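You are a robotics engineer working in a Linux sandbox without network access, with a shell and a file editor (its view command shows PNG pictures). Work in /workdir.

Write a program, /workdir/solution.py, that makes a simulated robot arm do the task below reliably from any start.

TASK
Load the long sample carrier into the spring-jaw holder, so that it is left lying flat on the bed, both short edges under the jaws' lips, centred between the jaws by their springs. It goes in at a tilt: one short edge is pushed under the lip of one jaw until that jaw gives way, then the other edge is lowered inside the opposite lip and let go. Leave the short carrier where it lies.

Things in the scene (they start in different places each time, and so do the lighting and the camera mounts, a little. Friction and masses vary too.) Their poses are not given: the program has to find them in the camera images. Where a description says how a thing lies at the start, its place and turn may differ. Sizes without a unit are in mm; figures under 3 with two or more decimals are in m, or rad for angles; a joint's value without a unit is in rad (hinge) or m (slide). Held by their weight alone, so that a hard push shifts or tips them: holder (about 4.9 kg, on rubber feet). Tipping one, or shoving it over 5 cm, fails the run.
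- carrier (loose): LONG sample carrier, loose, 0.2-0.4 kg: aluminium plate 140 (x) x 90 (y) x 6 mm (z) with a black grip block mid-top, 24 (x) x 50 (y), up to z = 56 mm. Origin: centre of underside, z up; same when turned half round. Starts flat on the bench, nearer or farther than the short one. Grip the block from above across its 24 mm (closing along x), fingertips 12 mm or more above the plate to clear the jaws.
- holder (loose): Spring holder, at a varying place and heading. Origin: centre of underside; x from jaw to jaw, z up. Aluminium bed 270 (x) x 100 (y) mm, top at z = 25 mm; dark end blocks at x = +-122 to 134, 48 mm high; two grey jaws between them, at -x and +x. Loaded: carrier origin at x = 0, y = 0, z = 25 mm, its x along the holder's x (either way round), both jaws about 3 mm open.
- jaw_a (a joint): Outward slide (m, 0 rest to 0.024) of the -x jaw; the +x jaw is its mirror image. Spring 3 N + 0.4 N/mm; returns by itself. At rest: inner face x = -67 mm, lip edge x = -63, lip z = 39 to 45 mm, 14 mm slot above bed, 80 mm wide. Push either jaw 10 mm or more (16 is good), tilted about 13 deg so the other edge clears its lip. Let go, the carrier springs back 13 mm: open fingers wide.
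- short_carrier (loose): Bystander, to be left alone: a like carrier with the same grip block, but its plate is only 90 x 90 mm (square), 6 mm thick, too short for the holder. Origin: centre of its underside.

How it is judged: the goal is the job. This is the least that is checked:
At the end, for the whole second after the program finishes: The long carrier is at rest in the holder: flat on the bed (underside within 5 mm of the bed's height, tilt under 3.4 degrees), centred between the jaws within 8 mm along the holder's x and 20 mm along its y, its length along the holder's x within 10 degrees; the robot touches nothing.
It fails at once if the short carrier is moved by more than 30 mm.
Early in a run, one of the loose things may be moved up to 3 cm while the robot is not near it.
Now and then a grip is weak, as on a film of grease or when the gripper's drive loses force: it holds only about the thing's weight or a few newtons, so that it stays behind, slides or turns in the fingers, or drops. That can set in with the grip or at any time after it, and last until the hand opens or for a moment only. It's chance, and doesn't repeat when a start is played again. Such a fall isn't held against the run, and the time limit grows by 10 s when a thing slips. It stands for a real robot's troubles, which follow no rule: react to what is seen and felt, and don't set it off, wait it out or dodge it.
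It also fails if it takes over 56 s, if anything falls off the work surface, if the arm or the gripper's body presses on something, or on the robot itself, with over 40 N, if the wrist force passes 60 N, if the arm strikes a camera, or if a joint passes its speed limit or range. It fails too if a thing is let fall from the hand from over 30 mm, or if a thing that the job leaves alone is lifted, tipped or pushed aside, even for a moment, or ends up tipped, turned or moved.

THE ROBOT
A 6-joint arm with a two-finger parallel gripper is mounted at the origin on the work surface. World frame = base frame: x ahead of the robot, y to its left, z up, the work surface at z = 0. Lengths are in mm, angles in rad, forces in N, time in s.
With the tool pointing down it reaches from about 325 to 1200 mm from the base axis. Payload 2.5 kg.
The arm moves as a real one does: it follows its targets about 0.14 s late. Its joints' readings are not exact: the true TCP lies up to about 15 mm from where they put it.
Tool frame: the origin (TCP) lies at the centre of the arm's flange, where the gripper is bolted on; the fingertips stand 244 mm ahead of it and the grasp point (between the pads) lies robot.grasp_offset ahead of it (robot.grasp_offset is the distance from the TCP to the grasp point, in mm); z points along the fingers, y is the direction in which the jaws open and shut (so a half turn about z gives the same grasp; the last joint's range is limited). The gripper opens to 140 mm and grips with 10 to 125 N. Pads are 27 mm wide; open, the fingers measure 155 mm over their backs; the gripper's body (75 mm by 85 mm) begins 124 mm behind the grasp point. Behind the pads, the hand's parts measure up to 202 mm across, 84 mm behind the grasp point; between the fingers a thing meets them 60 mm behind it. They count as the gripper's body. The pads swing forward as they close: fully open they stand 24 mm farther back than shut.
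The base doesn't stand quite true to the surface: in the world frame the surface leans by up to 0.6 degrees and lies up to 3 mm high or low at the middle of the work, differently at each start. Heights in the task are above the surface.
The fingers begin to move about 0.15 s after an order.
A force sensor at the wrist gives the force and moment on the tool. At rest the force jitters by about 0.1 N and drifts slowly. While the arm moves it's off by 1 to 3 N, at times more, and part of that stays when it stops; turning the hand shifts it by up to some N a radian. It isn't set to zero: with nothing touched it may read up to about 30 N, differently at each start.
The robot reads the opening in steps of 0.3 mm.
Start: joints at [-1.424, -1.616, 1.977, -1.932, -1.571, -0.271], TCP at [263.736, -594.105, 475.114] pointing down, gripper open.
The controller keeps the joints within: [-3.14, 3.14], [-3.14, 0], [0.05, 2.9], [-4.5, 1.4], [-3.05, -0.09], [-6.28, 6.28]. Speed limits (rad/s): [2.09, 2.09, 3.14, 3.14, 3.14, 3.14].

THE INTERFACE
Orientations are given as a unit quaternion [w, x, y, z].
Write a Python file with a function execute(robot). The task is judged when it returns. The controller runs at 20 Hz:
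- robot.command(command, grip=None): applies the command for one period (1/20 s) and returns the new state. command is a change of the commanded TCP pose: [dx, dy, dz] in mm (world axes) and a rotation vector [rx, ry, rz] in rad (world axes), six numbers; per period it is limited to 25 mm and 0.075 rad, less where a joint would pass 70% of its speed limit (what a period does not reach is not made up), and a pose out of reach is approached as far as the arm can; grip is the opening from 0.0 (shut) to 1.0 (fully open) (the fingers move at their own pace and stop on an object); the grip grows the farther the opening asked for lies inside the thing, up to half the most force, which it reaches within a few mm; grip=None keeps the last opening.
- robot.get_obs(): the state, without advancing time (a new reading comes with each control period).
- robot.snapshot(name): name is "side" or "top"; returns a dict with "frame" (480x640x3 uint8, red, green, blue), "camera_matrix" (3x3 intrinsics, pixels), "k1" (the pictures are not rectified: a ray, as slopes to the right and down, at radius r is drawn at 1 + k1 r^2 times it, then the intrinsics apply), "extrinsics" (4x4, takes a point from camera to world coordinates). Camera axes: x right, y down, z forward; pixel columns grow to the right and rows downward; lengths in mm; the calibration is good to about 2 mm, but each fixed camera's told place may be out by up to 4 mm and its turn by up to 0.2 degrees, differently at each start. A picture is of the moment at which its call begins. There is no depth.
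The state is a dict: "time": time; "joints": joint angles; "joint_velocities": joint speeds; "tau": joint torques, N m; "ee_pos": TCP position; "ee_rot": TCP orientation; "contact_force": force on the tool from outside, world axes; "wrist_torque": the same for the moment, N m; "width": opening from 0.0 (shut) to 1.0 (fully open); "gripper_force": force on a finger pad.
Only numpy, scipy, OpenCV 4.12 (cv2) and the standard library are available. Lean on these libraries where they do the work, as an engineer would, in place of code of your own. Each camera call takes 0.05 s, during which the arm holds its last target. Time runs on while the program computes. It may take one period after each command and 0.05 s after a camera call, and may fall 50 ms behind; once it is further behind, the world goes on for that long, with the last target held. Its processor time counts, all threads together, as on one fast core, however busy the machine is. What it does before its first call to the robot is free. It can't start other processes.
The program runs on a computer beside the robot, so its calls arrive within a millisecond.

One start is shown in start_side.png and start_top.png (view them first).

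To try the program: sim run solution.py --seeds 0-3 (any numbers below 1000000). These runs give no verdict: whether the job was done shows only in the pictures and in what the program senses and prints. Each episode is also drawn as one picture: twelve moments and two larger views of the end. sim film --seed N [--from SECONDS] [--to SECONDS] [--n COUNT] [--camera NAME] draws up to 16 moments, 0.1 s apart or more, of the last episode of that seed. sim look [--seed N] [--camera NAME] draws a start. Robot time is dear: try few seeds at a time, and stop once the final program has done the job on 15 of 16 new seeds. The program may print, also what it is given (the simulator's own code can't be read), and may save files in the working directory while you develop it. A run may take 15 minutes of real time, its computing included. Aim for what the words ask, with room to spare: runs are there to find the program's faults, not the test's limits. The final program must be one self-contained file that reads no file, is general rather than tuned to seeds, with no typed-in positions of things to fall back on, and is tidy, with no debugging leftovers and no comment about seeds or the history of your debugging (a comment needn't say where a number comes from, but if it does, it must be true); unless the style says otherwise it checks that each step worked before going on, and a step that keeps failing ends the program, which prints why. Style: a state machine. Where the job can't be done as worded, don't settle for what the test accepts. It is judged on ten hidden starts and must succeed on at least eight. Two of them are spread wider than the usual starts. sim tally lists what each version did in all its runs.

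View /workdir/start_side.png

View /workdir/start_top.png

```bash
cd /workdir; ls -la; sim --help; sim run --help; sim look --help; sim film --help; nproc; python3 -V
```

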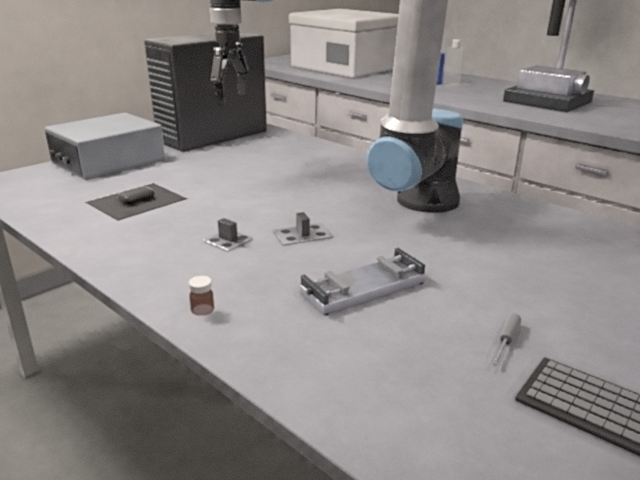

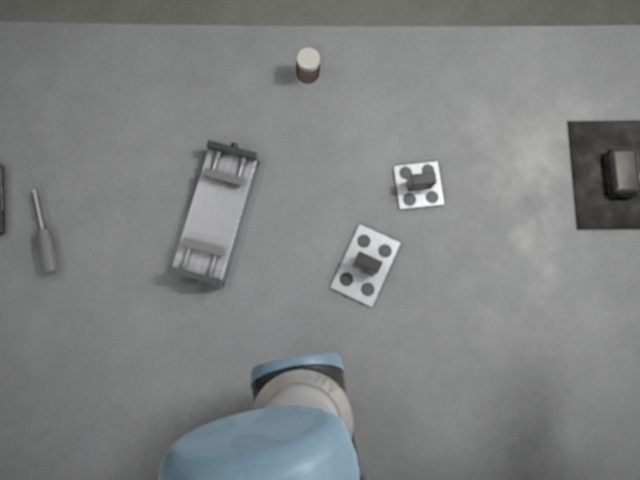

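```text
total 716
drwxr-xr-x  3 agent agent   4096 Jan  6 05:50 .
drwxr-xr-x 23 root  root    4096 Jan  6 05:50 ..
drwxr-xr-x  2 agent agent   4096 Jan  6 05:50 pics
-rw-r--r--  1 agent agent 382740 Jan  1  1970 start_side.png
-rw-r--r--  1 agent agent 333914 Jan  1  1970 start_top.png
usage: sim [-h] {run,look,film,tally} ...

positional arguments:
  {run,look,film,tally}

options:
  -h, --help            show this help message and exit
usage: sim run [-h] [--seeds SEEDS] [--film] program

positional arguments:
  program

options:
  -h, --help     show this help message and exit
  --seeds SEEDS
  --film
usage: sim look [-h] [--seed SEED] [--camera CAMERA]

options:
  -h, --help       show this help message and exit
  --seed SEED
  --camera CAMERA
usage: sim film [-h] [--seed SEED] [--from START] [--to STOP] [--n N]
                [--camera CAMERA]

options:
  -h, --help       show this help message and exit
  --seed SEED
  --from START
  --to STOP
  --n N
  --camera CAMERA
4
Python 3.13.15
```

```bash
cd /workdir; for s in 1 2 3; do sim look --seed $s; done; sim look --seed 4 --camera top; sim look --seed 4 --camera foo; ls -la pics; sim tally; python3 -c "import cv2,scipy,numpy;print(cv2.__version__,scipy.__version__,numpy.__version__)"; python3 -c "import matplotlib"
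```

```text
picture: /workdir/pics/look_1.png
picture: /workdir/pics/look_2.png
picture: /workdir/pics/look_3.png
picture: /workdir/pics/look_4.png
total 1436
drwxr-xr-x 2 agent agent   4096 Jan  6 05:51 .
drwxr-xr-x 3 agent agent   4096 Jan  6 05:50 ..
-rw-r--r-- 1 agent agent 379590 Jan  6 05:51 look_1.png
-rw-r--r-- 1 agent agent 372157 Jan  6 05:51 look_2.png
-rw-r--r-- 1 agent agent 378652 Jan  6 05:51 look_3.png
-rw-r--r-- 1 agent agent 324747 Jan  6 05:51 look_4.png
no runs yet
4.12.0 1.16.1 2.3.5
refused: cameras: side, top
Traceback (most recent call last):
  File "<string>", line 1, in <module>
    import matplotlib
ModuleNotFoundError: No module named 'matplotlib'
```

```bash
cd /workdir; mkdir -p dev; for s in $(seq 0 11); do for c in top side; do sim look --seed $s --camera $c >/dev/null; cp pics/look_$s.png dev/look_${c}_$s.png; done; done
python3 -c "
import cv2,numpy as np
for c in ['top','side']:
    im=[cv2.imread(f'dev/look_{c}_{s}.png') for s in range(12)]
    print(im[0].shape)
    cv2.imwrite(f'dev/m_{c}.png',np.vstack([np.hstack(im[i*3:i*3+3]) for i in range(4)]))
"
```

View /workdir/dev/m_top.png

View /workdir/dev/m_side.png

```text
cp: cannot stat 'pics/look_0.png': No such file or directory
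cp: cannot stat 'pics/look_0.png': No such file or directory
cp: cannot stat 'pics/look_5.png': No such file or directory
cp: cannot stat 'pics/look_5.png': No such file or directory
[ WARN:0@0.012] global loadsave.cpp:275 findDecoder imread_('dev/look_top_0.png'): can't open/read file: check file path/integrity
[ WARN:0@0.056] global loadsave.cpp:275 findDecoder imread_('dev/look_top_5.png'): can't open/read file: check file path/integrity
Traceback (most recent call last):
  File "<string>", line 5, in <module>
    print(im[0].shape)
          ^^^^^^^^^^^
AttributeError: 'NoneType' object has no attribute 'shape'
```

```text
The path /workdir/dev/m_top.png does not exist. Please provide a valid path.
```

```text
The path /workdir/dev/m_side.png does not exist. Please provide a valid path.
```

```bash
cd /workdir; ls pics; rm dev/*; for s in $(seq 0 11); do for c in top side; do f=$(sim look --seed $s --camera $c | awk '{print $2}'); cp $f dev/look_${c}_$s.png; done; done
python3 -c "
import cv2,numpy as np
for c in ['top','side']:
    im=[cv2.imread(f'dev/look_{c}_{s}.png') for s in range(12)]
    print(im[0].shape)
    cv2.imwrite(f'dev/m_{c}.png',np.vstack([np.hstack(im[i*3:i*3+3]) for i in range(4)]))
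"
```

View /workdir/dev/m_top.png

View /workdir/dev/m_side.png

```text
look_1.png
look_10.png
look_11.png
look_12.png
look_13.png
look_14.png
look_15.png
look_16.png
look_17.png
look_18.png
look_19.png
look_2.png
look_20.png
look_21.png
look_22.png
look_23.png
look_24.png
look_25.png
look_26.png
look_27.png
look_28.png
look_29.png
look_3.png
look_4.png
look_6.png
look_7.png
look_8.png
look_9.png
(480, 640, 3)
(480, 640, 3)
```

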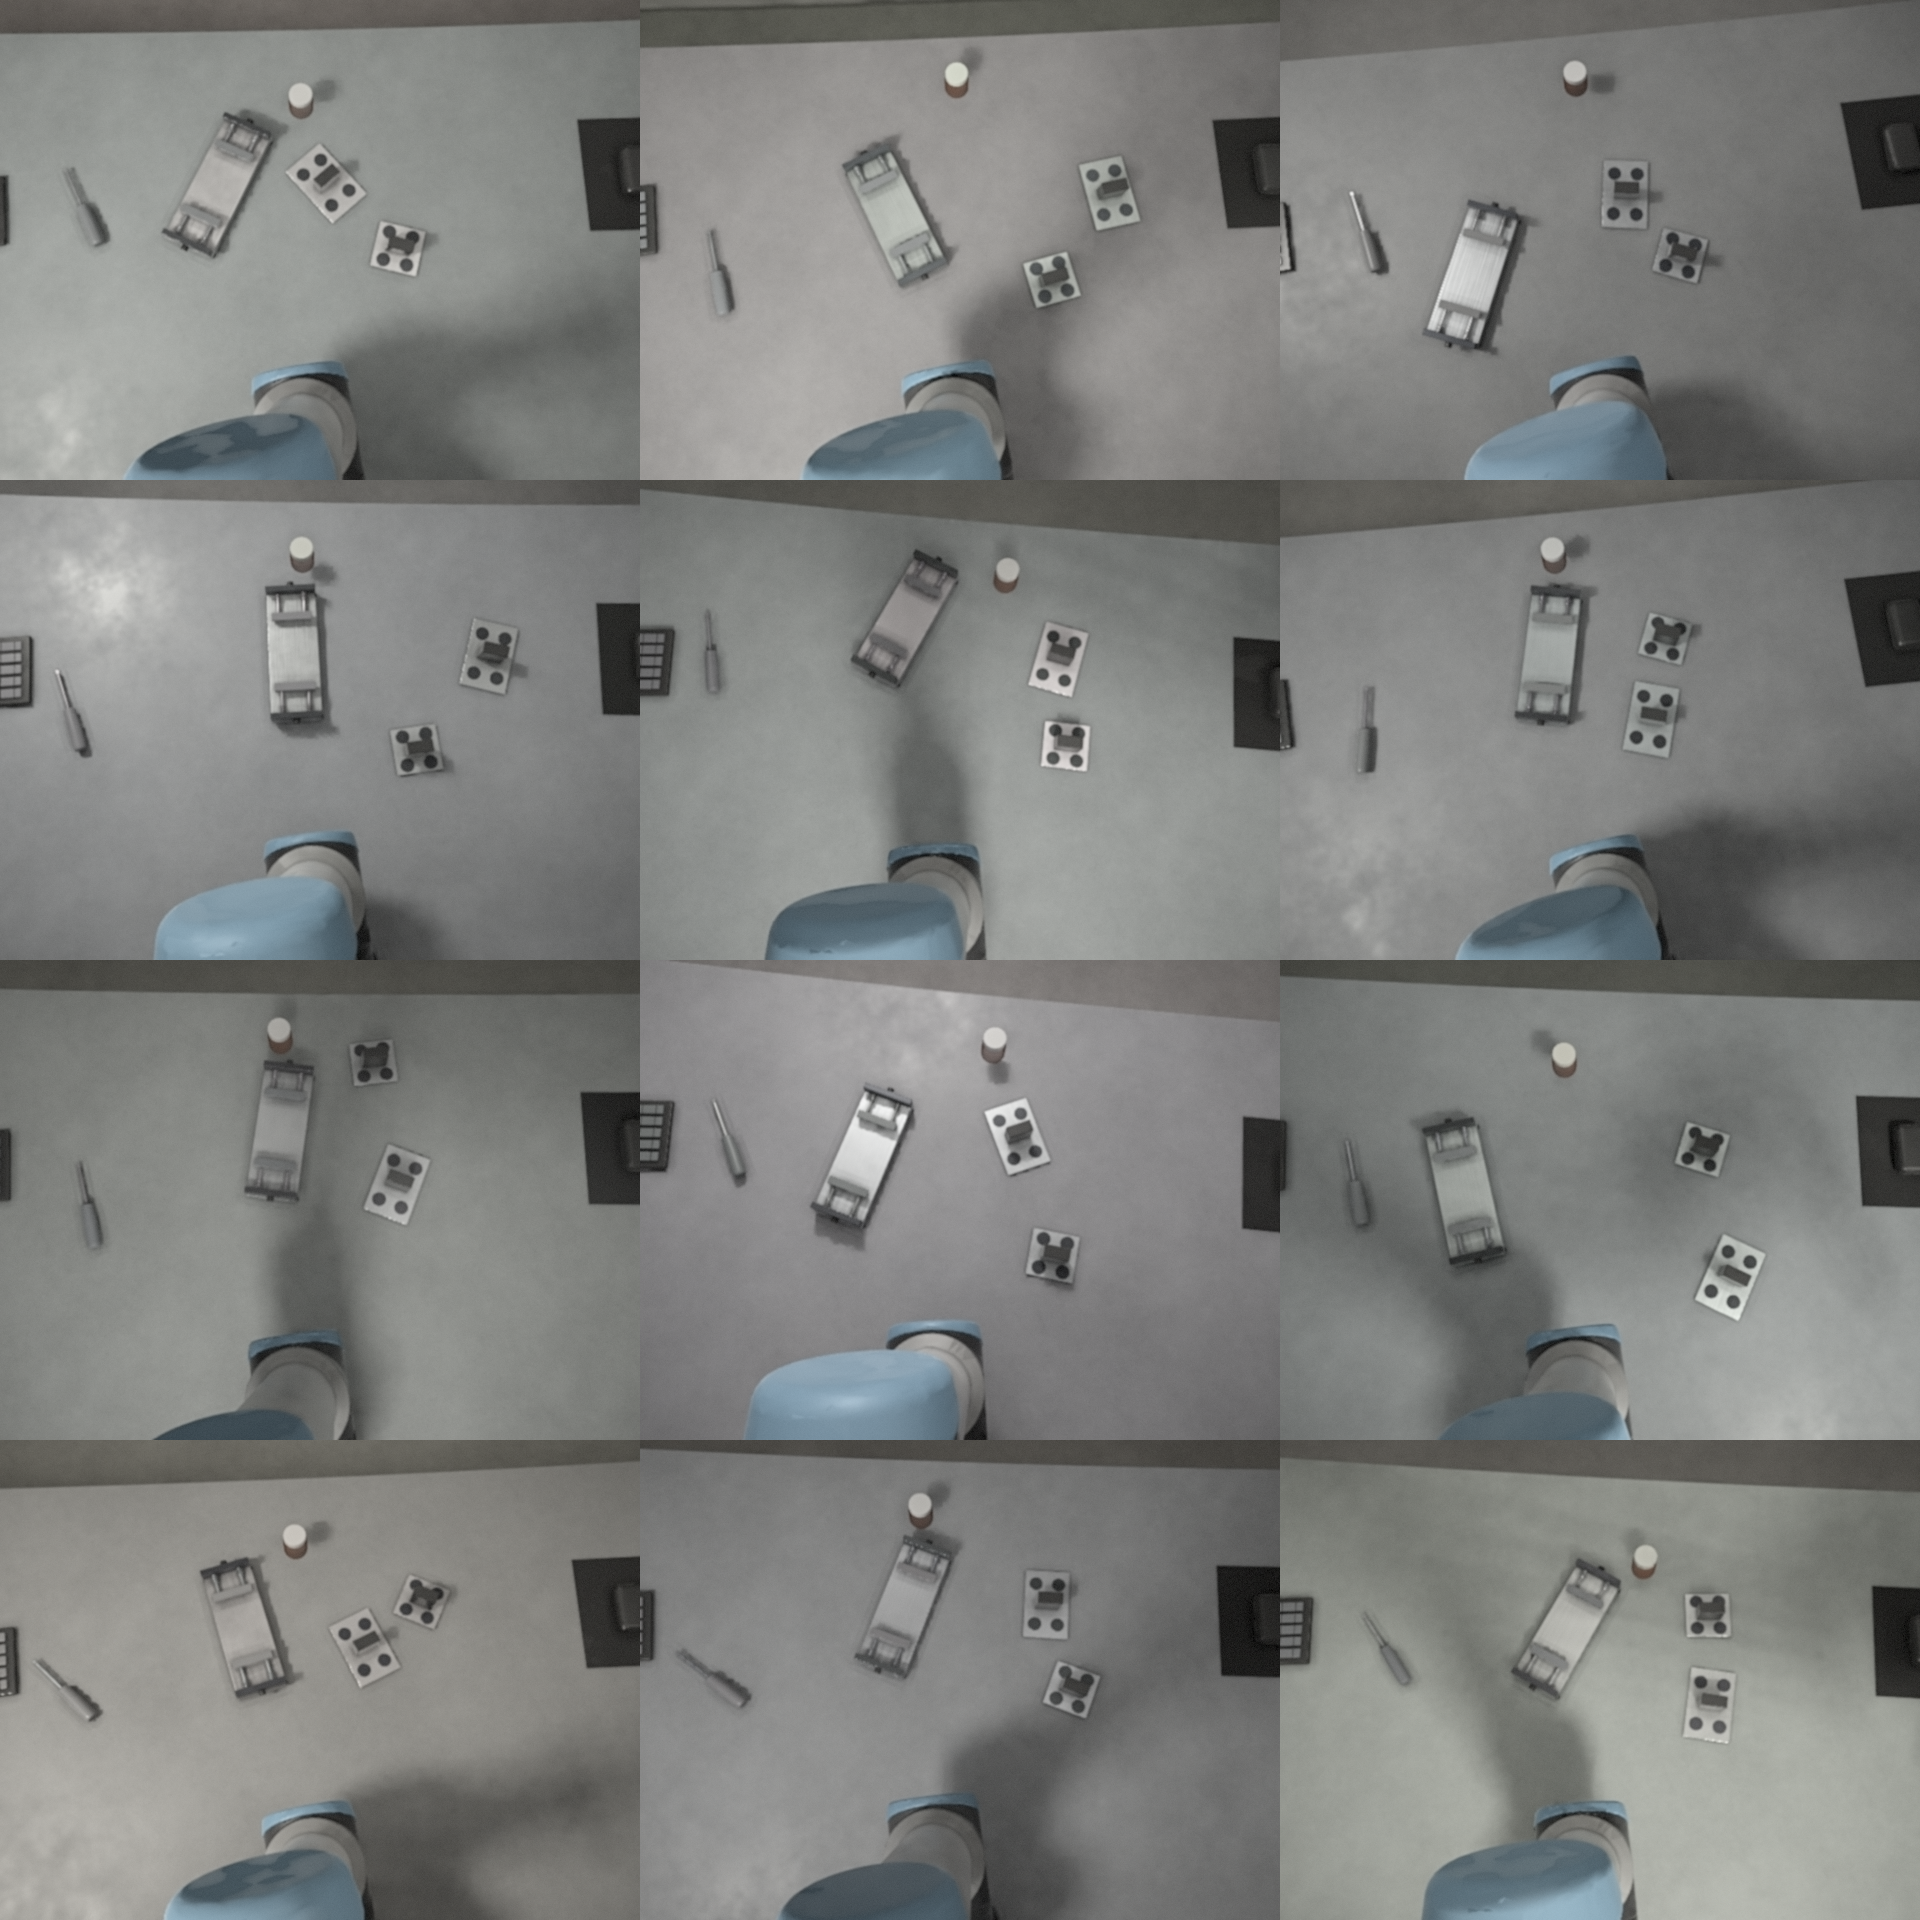

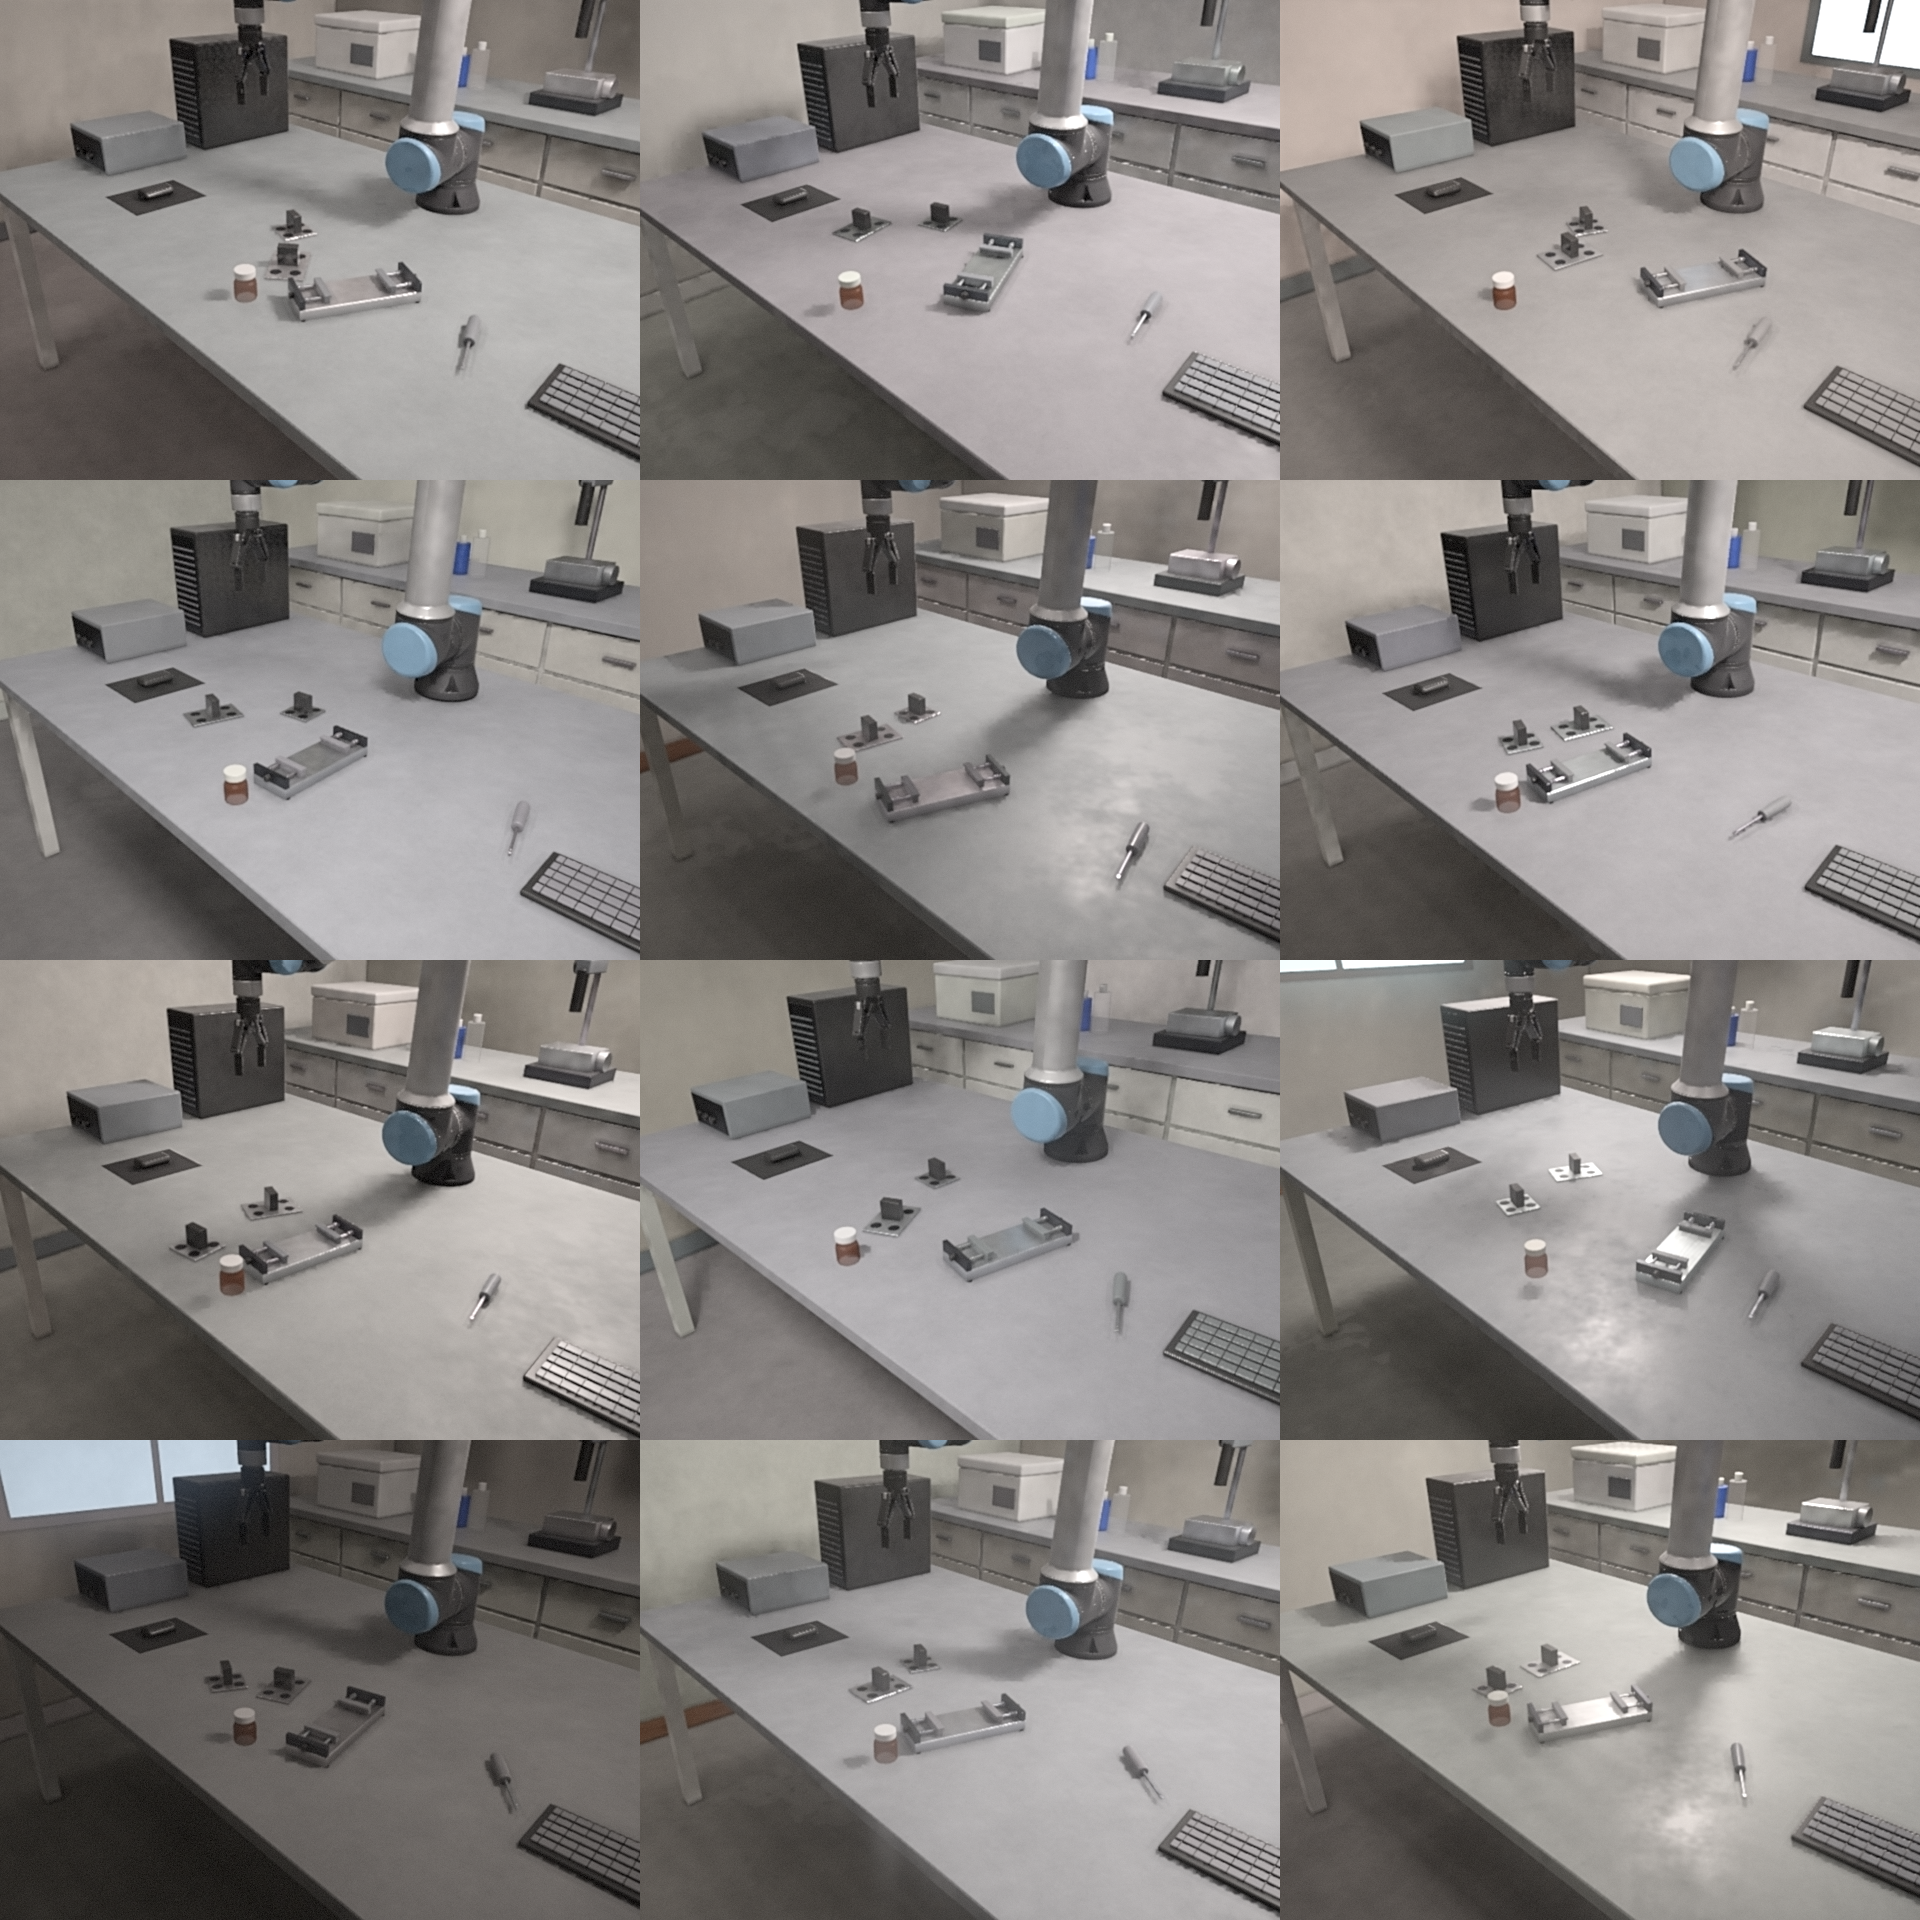

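```bash
cd /workdir; cat > dev/cap.py <<'E'
import numpy as np, pickle, time, os
def execute(robot):
    o=robot.get_obs()
    d={n:robot.snapshot(n) for n in ('top','side')}
    d['obs']=o
    k=len([f for f in os.listdir('/workdir/dev') if f.startswith('cap_')])
    pickle.dump(d,open(f'/workdir/dev/cap_{time.time_ns()}.pkl','wb'))
    np.set_printoptions(precision=3,suppress=True)
    print(robot.grasp_offset,o,[a for a in dir(robot) if a[0]!='_'])
    for n in ('top','side'): print({k:v for k,v in d[n].items() if k!='frame'})
E
time sim run dev/cap.py --seeds 0-1; ls dev; sim tally
```

```text
seed 0: ran (1.4 s)
  peaks (forces smoothed over 0.04 s; joint_speed as a share of its limit): {'wrist_N': 0.02, 'joint_speed': 0.0}
  printed:
    225.1 {'time': 0.0, 'joints': array([-1.424, -1.616,  1.977, -1.932, -1.571, -0.271]), 'joint_velocities': array([ 0.   , -0.001, -0.001,  0.   , -0.001,  0.   ]), 'tau': array([ -0.192, -40.033, -44.549,  -4.257,  -0.007,   0.007]), 'ee_pos': array([ 263.734, -594.104,  475.112]), 'ee_rot': array([ 0.   ,  0.838, -0.545, -0.   ]), 'contact_force': array([  4.885,   9.459, -15.849]), 'wrist_torque': array([ 0.294, -0.018,  0.081]), 'gripper_force': 0.0, 'width': 0.9995142857142856} ['PlanningError', 'command', 'get_obs', 'grasp_offset', 'snapshot']
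    {'camera_matrix': array([[600.156,   0.   , 314.712],
           [  0.   , 600.156, 228.08 ],
           [  0.   ,   0.   ,   1.   ]]), 'k1': 0.05194489209561107, 'extrinsics': array([[  -0.024,   -0.978,    0.205,  284.631],
           [  -1.   ,    0.025,    0.002,    5.472],
           [  -0.008,   -0.205,   -0.979, 1155.871],
           [   0.   ,    0.   ,    0.   ,    1.   ]])}
    {'camera_matrix': array([[585.79 ,   0.   , 323.263],
           [  0.   , 585.79 , 243.758],
           [  0.   ,   0.   ,   1.   ]]), 'k1': 0.054677893156262675, 'extrinsics': array([[  -0.723,    0.293,   -0.626, 1409.311],
           [   0.691,    0.334,   -0.641,  918.075],
           [   0.021,   -0.896,   -0.444,  669.891],
           [   0.   ,    0.   ,    0.   ,    1.   ]])}
seed 1: ran (1.4 s)
  peaks (forces smoothed over 0.04 s; joint_speed as a share of its limit): {'wrist_N': 0.04, 'joint_speed': 0.0}
  printed:
    225.1 {'time': 0.0, 'joints': array([-1.424, -1.616,  1.977, -1.932, -1.571, -0.271]), 'joint_velocities': array([-0.001,  0.   , -0.001,  0.   ,  0.001,  0.001]), 'tau': array([  0.336, -40.433, -44.452,  -4.243,   0.034,   0.016]), 'ee_pos': array([ 263.736, -594.105,  475.113]), 'ee_rot': array([ 0.   ,  0.838, -0.545,  0.   ]), 'contact_force': array([ 1.428, -8.968, -4.085]), 'wrist_torque': array([0.034, 0.011, 0.01 ]), 'gripper_force': 0.0, 'width': 0.9995142857142856} ['PlanningError', 'command', 'get_obs', 'grasp_offset', 'snapshot']
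    {'camera_matrix': array([[600.156,   0.   , 314.712],
           [  0.   , 600.156, 228.08 ],
           [  0.   ,   0.   ,   1.   ]]), 'k1': 0.05194489209561107, 'extrinsics': array([[  -0.041,   -0.978,    0.205,  279.147],
           [  -0.999,    0.041,   -0.001,   22.369],
           [  -0.007,   -0.205,   -0.979, 1177.71 ],
           [   0.   ,    0.   ,    0.   ,    1.   ]])}
    {'camera_matrix': array([[585.79 ,   0.   , 323.263],
           [  0.   , 585.79 , 243.758],
           [  0.   ,   0.   ,   1.   ]]), 'k1': 0.054677893156262675, 'extrinsics': array([[  -0.708,    0.323,   -0.628, 1414.277],
           [   0.706,    0.303,   -0.64 ,  936.696],
           [  -0.016,   -0.897,   -0.443,  668.461],
           [   0.   ,    0.   ,    0.   ,    1.   ]])}
2 run
cap.py
cap_1799214751072435807.pkl
cap_1799214751142729266.pkl
look_side_0.png
look_side_1.png
look_side_10.png
look_side_11.png
look_side_2.png
look_side_3.png
look_side_4.png
look_side_5.png
look_side_6.png
look_side_7.png
look_side_8.png
look_side_9.png
look_top_0.png
look_top_1.png
look_top_10.png
look_top_11.png
look_top_2.png
look_top_3.png
look_top_4.png
look_top_5.png
look_top_6.png
look_top_7.png
look_top_8.png
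look_top_9.png
m_side.png
m_top.png
version 1, dev/cap.py: 2 runs, on seeds 0-1; peak wrist force 0 N, highest fall 0 mm, largest shift of a thing to be left alone 0 mm
The program as it stands hasn't run.

real	0m3.561s
user	0m0.044s
sys	0m0.012s
```

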